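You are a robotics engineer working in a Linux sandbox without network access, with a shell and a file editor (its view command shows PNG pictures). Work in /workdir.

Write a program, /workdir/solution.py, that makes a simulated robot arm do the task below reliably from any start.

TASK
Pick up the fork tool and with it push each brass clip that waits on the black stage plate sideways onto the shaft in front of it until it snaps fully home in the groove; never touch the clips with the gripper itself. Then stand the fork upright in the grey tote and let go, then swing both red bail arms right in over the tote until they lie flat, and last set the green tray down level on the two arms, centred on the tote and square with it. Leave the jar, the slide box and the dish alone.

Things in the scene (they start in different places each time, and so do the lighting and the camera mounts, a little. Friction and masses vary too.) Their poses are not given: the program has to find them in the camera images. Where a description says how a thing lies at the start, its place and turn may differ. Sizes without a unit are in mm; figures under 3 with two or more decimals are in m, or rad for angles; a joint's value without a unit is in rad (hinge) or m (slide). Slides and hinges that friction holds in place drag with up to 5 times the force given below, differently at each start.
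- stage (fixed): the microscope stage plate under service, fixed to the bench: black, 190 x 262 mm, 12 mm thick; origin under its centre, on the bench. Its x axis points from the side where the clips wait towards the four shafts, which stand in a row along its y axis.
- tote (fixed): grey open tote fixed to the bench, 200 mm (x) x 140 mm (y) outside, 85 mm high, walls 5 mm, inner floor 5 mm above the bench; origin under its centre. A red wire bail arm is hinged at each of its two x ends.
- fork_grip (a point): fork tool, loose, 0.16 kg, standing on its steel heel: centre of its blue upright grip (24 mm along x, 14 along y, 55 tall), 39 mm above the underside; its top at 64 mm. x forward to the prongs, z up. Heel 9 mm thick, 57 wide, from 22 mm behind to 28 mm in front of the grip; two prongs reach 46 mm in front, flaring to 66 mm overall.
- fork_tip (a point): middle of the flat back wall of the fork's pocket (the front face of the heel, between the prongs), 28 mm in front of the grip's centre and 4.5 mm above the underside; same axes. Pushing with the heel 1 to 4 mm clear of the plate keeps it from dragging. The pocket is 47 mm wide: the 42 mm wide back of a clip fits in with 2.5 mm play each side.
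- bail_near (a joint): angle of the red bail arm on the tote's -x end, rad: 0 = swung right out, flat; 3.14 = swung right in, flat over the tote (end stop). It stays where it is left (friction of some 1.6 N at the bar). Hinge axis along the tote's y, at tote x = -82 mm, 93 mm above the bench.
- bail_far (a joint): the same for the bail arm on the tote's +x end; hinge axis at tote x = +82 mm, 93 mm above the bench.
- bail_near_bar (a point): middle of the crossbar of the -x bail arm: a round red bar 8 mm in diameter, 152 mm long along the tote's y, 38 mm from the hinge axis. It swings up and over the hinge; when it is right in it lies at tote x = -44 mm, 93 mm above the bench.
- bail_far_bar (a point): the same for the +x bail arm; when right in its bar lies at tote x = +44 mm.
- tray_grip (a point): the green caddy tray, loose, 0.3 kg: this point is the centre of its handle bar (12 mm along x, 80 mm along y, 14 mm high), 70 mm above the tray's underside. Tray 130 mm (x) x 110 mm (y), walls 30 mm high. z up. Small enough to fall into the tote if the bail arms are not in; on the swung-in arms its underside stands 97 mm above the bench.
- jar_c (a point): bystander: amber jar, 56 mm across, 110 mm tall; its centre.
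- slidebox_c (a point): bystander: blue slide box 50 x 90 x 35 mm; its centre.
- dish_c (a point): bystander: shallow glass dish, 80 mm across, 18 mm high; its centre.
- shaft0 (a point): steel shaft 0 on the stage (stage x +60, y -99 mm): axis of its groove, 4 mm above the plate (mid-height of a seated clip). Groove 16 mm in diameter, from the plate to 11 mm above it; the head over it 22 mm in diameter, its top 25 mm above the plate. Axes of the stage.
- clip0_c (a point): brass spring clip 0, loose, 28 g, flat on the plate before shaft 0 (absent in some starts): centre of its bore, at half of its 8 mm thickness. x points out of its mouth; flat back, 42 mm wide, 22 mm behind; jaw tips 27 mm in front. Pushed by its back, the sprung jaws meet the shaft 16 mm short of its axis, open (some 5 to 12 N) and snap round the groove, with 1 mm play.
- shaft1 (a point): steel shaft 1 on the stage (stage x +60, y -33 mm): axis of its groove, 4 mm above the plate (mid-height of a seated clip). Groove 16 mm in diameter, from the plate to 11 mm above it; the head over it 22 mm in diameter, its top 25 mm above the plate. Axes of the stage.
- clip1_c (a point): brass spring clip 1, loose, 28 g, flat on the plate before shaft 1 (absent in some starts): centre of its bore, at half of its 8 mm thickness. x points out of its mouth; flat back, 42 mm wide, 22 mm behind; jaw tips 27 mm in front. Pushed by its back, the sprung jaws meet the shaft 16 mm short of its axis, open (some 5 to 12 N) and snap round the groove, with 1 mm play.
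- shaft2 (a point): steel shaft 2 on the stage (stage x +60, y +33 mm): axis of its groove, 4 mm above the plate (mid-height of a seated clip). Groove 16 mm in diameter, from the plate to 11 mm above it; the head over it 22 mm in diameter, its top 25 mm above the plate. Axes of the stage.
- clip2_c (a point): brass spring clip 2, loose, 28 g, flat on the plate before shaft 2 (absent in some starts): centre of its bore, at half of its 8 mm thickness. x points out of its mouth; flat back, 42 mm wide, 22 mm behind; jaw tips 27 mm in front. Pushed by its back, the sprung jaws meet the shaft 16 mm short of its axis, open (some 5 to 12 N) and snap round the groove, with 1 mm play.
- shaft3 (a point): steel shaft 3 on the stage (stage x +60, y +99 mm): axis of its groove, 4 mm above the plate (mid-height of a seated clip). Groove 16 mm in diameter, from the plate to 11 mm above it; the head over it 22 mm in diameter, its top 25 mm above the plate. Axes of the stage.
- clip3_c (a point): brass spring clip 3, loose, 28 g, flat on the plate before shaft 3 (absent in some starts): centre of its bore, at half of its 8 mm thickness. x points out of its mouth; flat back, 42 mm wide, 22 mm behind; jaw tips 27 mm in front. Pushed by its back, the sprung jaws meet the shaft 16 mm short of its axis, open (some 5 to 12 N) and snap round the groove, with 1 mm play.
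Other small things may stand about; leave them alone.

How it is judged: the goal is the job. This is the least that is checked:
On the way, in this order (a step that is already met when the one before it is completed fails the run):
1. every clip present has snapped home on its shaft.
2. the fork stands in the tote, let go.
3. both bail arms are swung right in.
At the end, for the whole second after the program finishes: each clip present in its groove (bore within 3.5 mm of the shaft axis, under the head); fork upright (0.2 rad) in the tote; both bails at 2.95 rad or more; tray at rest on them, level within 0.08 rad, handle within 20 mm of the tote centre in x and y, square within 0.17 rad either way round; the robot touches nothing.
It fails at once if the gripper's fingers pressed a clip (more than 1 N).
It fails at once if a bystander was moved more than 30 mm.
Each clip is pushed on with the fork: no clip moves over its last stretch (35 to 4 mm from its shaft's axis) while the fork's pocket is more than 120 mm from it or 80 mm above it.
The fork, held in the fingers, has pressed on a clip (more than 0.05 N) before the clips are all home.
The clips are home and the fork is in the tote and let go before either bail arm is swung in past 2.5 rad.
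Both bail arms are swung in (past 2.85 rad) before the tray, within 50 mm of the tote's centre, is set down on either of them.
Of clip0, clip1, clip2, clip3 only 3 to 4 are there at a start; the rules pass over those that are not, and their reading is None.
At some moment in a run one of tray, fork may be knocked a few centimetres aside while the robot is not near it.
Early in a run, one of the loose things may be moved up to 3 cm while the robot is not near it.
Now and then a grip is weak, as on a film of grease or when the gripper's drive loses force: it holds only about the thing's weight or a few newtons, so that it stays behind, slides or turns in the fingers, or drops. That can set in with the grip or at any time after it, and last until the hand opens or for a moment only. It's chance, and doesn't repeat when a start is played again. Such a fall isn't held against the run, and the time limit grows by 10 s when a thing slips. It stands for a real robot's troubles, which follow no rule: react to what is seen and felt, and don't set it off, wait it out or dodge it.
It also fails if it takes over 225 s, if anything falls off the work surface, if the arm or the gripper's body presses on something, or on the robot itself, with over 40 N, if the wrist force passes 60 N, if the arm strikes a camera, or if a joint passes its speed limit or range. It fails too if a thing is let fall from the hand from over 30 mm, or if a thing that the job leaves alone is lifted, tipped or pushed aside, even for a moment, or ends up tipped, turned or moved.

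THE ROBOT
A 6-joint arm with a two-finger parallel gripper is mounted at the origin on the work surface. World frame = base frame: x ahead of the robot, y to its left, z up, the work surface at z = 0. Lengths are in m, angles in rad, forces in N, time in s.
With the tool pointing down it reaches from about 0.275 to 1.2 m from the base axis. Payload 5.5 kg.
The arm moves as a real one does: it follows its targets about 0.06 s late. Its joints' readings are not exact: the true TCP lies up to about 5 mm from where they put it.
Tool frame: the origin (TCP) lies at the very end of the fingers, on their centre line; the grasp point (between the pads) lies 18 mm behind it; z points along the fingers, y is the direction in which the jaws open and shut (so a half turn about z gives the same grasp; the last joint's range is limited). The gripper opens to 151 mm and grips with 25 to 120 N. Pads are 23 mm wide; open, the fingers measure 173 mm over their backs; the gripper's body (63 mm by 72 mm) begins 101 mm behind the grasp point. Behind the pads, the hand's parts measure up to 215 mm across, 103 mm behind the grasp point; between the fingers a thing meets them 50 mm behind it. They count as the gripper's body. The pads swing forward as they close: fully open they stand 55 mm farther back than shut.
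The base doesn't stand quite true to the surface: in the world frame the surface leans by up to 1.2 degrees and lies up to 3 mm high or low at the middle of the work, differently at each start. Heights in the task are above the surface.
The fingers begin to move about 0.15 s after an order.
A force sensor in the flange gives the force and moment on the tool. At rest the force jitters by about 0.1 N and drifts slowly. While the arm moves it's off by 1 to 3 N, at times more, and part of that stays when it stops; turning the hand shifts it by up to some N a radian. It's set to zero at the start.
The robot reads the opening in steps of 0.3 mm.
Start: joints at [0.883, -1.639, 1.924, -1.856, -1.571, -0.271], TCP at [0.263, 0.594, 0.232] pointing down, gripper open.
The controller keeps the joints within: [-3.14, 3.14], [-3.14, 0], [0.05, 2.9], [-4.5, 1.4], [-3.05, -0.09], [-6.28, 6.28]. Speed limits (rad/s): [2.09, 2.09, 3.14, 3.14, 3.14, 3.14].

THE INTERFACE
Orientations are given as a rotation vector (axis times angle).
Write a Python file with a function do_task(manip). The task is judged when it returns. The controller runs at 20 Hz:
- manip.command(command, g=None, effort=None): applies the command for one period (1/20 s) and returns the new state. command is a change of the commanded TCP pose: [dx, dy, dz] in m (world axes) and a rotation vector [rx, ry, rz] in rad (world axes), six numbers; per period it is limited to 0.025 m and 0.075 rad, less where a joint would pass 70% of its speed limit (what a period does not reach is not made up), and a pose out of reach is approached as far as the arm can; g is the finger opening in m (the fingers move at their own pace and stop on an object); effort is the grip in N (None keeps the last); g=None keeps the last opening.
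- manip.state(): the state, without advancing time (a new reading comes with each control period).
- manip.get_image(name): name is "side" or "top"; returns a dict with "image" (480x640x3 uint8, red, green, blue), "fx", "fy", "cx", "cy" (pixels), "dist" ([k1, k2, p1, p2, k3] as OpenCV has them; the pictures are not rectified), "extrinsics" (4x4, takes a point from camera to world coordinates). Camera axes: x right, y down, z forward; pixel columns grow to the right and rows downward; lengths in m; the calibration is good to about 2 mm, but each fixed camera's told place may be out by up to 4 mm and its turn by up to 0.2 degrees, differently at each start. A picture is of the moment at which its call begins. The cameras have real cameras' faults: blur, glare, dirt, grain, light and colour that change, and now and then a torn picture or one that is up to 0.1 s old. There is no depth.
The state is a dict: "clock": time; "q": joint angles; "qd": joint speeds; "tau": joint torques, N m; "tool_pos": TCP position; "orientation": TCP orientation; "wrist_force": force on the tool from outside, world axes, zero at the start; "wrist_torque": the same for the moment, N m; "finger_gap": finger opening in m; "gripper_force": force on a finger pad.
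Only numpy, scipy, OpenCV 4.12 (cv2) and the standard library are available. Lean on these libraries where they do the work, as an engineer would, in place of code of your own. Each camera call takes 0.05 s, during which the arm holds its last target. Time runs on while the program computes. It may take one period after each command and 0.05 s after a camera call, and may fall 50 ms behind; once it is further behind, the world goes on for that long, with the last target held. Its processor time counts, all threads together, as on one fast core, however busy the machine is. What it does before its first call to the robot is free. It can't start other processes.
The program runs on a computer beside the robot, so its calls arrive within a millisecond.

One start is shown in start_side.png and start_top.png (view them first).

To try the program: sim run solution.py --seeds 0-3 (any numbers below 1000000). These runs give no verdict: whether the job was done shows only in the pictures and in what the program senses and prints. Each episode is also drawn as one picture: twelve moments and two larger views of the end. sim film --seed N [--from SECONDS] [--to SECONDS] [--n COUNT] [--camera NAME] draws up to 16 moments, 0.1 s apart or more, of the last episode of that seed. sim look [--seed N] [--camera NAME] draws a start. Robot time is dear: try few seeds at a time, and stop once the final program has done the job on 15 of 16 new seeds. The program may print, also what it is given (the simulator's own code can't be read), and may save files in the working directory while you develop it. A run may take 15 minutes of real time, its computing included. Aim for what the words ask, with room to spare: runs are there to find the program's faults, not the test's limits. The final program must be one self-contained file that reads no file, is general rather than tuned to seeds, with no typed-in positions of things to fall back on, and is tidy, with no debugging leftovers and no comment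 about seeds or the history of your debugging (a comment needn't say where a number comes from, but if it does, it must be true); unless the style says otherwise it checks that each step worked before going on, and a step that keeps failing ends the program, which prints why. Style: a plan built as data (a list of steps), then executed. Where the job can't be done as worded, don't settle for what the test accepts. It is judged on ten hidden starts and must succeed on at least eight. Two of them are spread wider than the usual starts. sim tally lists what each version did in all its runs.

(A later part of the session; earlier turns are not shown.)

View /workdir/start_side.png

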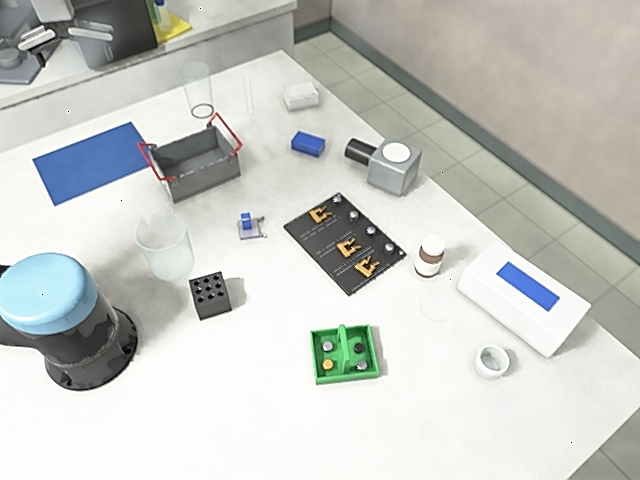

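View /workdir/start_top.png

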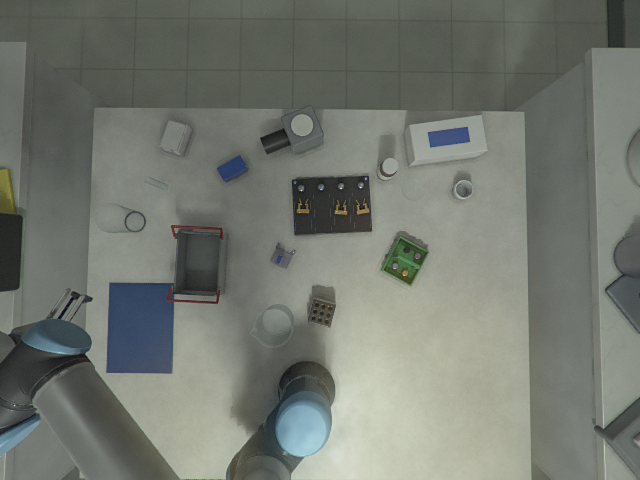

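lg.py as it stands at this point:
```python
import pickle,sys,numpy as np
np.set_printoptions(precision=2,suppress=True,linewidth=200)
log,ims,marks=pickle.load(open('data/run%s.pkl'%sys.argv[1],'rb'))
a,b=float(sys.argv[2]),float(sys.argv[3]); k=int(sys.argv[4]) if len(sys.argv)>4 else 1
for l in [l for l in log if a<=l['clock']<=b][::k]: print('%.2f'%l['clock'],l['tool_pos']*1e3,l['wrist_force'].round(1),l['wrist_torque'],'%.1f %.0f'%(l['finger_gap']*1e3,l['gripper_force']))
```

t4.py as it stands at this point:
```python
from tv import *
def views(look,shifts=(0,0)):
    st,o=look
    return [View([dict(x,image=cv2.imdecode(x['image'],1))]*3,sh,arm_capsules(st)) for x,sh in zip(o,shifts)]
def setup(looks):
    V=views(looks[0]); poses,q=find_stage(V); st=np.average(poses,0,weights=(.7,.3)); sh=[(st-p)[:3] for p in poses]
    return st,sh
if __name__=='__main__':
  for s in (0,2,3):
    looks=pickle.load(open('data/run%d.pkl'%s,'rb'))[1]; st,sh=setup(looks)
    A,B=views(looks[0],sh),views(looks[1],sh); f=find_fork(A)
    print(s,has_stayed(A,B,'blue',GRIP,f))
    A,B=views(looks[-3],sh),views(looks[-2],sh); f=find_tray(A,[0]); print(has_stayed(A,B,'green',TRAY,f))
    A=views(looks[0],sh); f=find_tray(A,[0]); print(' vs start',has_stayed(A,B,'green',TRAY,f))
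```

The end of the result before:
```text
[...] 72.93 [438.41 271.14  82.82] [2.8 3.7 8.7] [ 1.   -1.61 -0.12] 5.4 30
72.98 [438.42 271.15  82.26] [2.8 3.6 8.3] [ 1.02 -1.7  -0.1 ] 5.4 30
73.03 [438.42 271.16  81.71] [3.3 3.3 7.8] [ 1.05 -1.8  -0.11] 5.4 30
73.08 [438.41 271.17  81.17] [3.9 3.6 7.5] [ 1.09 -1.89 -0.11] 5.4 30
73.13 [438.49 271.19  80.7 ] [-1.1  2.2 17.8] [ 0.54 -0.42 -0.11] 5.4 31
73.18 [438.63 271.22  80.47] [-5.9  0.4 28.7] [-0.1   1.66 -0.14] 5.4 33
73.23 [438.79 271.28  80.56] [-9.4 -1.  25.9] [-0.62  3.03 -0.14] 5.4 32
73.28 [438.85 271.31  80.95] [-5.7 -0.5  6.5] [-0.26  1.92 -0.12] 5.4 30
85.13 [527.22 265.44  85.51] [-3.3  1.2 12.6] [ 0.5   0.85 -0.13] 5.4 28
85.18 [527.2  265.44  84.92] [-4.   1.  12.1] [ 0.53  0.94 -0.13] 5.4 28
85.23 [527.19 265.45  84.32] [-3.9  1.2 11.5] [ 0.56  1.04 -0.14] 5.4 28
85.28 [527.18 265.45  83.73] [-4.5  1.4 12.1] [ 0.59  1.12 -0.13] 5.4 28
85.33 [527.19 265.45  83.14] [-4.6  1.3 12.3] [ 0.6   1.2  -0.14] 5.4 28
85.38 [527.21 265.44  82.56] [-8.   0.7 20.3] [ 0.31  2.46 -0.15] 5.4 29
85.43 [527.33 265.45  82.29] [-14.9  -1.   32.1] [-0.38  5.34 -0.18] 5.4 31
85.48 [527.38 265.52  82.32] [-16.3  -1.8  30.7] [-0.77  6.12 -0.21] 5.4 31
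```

```bash
cd /workdir; python3 lg.py 13 117.0 118.6; python3 lg.py 13 167.3 167.9; cat > t6.py <<'E'
from t4 import *
looks=pickle.load(open('data/run13.pkl','rb'))[1]; st,sh=setup(looks); to,_,_=find_tote(views(looks[0],sh))
R=[]
for i in (-1,-2,-4,-6):
    l=looks[i]; V=views(l,sh); t=find_tray(V,[0,.097]); print(l[0]['clock'],t)
    if i in(-2,-6): R.append(np.hstack([ov(V[k],cv2.imdecode(l[1][k]['image'],1)[:,:,::-1].copy(),[tilted(t,p) for p in TRAY[:2]],25,600) for k in (0,1)]))
cv2.imwrite('z.png',np.vstack(R))
E
python3 t6.py
```

View /workdir/z.png

```text
117.02 [412.55 268.06 101.88] [-9.   1.2 -2.9] [ 0.96  4.04 -0.13] 5.7 25
117.07 [413.31 267.98 103.22] [-10.4   1.3  -2. ] [ 0.94  4.49 -0.14] 5.7 25
117.12 [414.12 267.9  104.57] [-11.6   1.3  -1.8] [ 0.9   4.74 -0.14] 5.7 25
117.17 [414.98 267.81 105.9 ] [-11.7   1.5  -0.7] [ 0.85  4.87 -0.14] 5.7 25
117.22 [415.9  267.72 107.22] [-11.3   1.1   0.8] [ 0.78  4.96 -0.14] 5.7 25
117.27 [416.85 267.63 108.51] [-12.    0.9   0.9] [ 0.71  5.03 -0.14] 5.7 25
117.32 [418.5  267.48 110.06] [ 0.5 -1.6 -0.5] [ 0.02 -0.12  0.01] 12.0 0
117.37 [420.37 267.36 111.76] [ 0.8 -1.3 -0.1] [ 0.03 -0.04  0.03] 19.9 0
117.42 [421.74 267.25 112.98] [ 0.7 -0.9 -0.6] [ 0.01 -0.01  0.02] 28.0 0
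117.47 [423.03 267.12 114.01] [-0.2 -1.2 -0.2] [ 0.02 -0.01  0.  ] 35.9 0
117.52 [424.33 266.98 114.96] [ 0.2 -0.6  0.1] [0.02 0.   0.  ] 43.8 0
117.57 [425.65 266.84 115.85] [-0.4 -0.8 -0.4] [0.02 0.   0.  ] 52.0 0
117.62 [427.  266.7 116.7] [ 0.4 -1.8 -0.5] [ 0.02 -0.    0.02] 59.0 0
117.67 [428.22 266.59 117.41] [ 1.5 -1.3  0.8] [ 0.   -0.16  0.02] 59.8 0
117.72 [428.61 266.57 117.63] [ 1.1 -0.8 -0.1] [ 0.02 -0.05  0.03] 60.1 0
117.77 [428.54 266.55 117.58] [ 1.  -0.8 -0. ] [ 0.03 -0.01  0.02] 60.1 0
117.82 [428.48 266.55 117.54] [ 0.6 -0.6 -0.6] [ 0.02 -0.02  0.02] 53.6 0
117.87 [428.45 266.55 117.52] [ 0.6 -1.1 -0.9] [ 0.03 -0.01  0.02] 45.7 0
117.92 [428.44 266.55 117.52] [ 0.6 -1.  -0.6] [ 0.03 -0.02  0.02] 37.8 0
117.97 [428.44 266.55 117.52] [-2.2 -1.6  4.2] [-0.    1.55 -0.01] 29.6 3
118.02 [426.95 266.72 117.21] [-44.6  -1.9  38.7] [-0.35 18.21 -0.08] 23.4 22
118.07 [425.86 266.81 116.82] [-37.8  -1.2  32. ] [-0.08 15.68 -0.08] 22.6 19
118.12 [425.8  266.83 116.8 ] [-37.5  -1.7  31.5] [-0.18 15.48 -0.09] 22.6 19
118.17 [425.79 266.83 116.8 ] [-37.4  -1.5  30.9] [-0.19 15.4  -0.09] 22.6 19
118.22 [425.71 266.82 116.91] [-34.9  -1.3  25.6] [ 0.07 14.58 -0.08] 22.6 18
118.27 [425.63 266.79 117.67] [-25.5  -0.4  13.5] [ 0.57 10.51 -0.08] 22.3 13
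118.32 [426.32 266.68 120.33] [-5.2 -0.4 -2.4] [ 0.47  1.99 -0.03] 22.0 2
118.37 [427.5  266.53 124.99] [ 1.6 -2.  -1.3] [ 0.01 -0.08  0.02] 22.0 0
118.42 [428.   266.51 131.  ] [ 0.4 -1.6 -0.7] [ 0.   -0.04 -0.  ] 22.0 0
118.47 [428.15 266.51 138.03] [ 1.7 -3.2 -1.5] [ 0.02 -0.01  0.02] 22.0 0
118.52 [428.24 266.52 145.87] [ 1.1 -1.  -1.2] [0.02 0.01 0.01] 22.0 0
118.57 [428.34 266.53 154.17] [ 0.4 -0.3 -0.2] [ 0.02 -0.01  0.01] 22.0 0
167.31 [411.86 -89.12 115.83] [1.1 1.3 0.9] [ 0.14 -0.11  0.  ] 44.1 0
167.36 [411.85 -89.12 112.94] [0.3 0.9 0.9] [ 0.13 -0.11 -0.01] 44.1 0
167.41 [411.85 -89.11 109.74] [0.7 1.3 0.5] [ 0.14 -0.11 -0.  ] 44.1 0
167.46 [411.84 -89.1  106.31] [-0.7  2.3  0.6] [ 0.12 -0.1  -0.02] 44.1 0
167.51 [411.82 -89.09 102.7 ] [-0.1  1.2  0.8] [ 0.13 -0.11 -0.01] 44.1 0
167.56 [411.81 -89.09  98.98] [-0.4  0.8 -0.3] [ 0.13 -0.11 -0.01] 44.1 0
167.61 [411.79 -89.08  95.22] [1.1 0.6 0.5] [ 0.13 -0.1   0.01] 44.1 0
167.66 [412.39 -89.52  92.21] [-0.7  2.7 35.2] [ 0.52  1.57 -0.07] 44.1 13
167.71 [413.42 -90.29  91.47] [ 1.4  1.4 24.2] [ 0.22  0.56 -0.02] 44.1 10
167.76 [412.82 -89.83  93.53] [-0.5  1.4  2.3] [ 0.19 -0.03 -0.02] 44.1 0
167.81 [412.73 -89.75  94.47] [-0.1  1.   0.7] [ 0.15 -0.11 -0.02] 44.1 0
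167.86 [412.62 -89.67  94.46] [ 0.1  0.7 -0.1] [ 0.16 -0.11 -0.02] 44.1 0
194.8583 [ 0.422 -0.068  0.    -0.652  0.     0.   ]
190.6917 [ 0.411 -0.087  0.019 -0.546  0.     0.   ]
181.1667 [ 0.411 -0.088  0.02  -0.56   0.     0.   ]
171.4583 [ 0.412 -0.088  0.018 -0.553  0.     0.   ]
```

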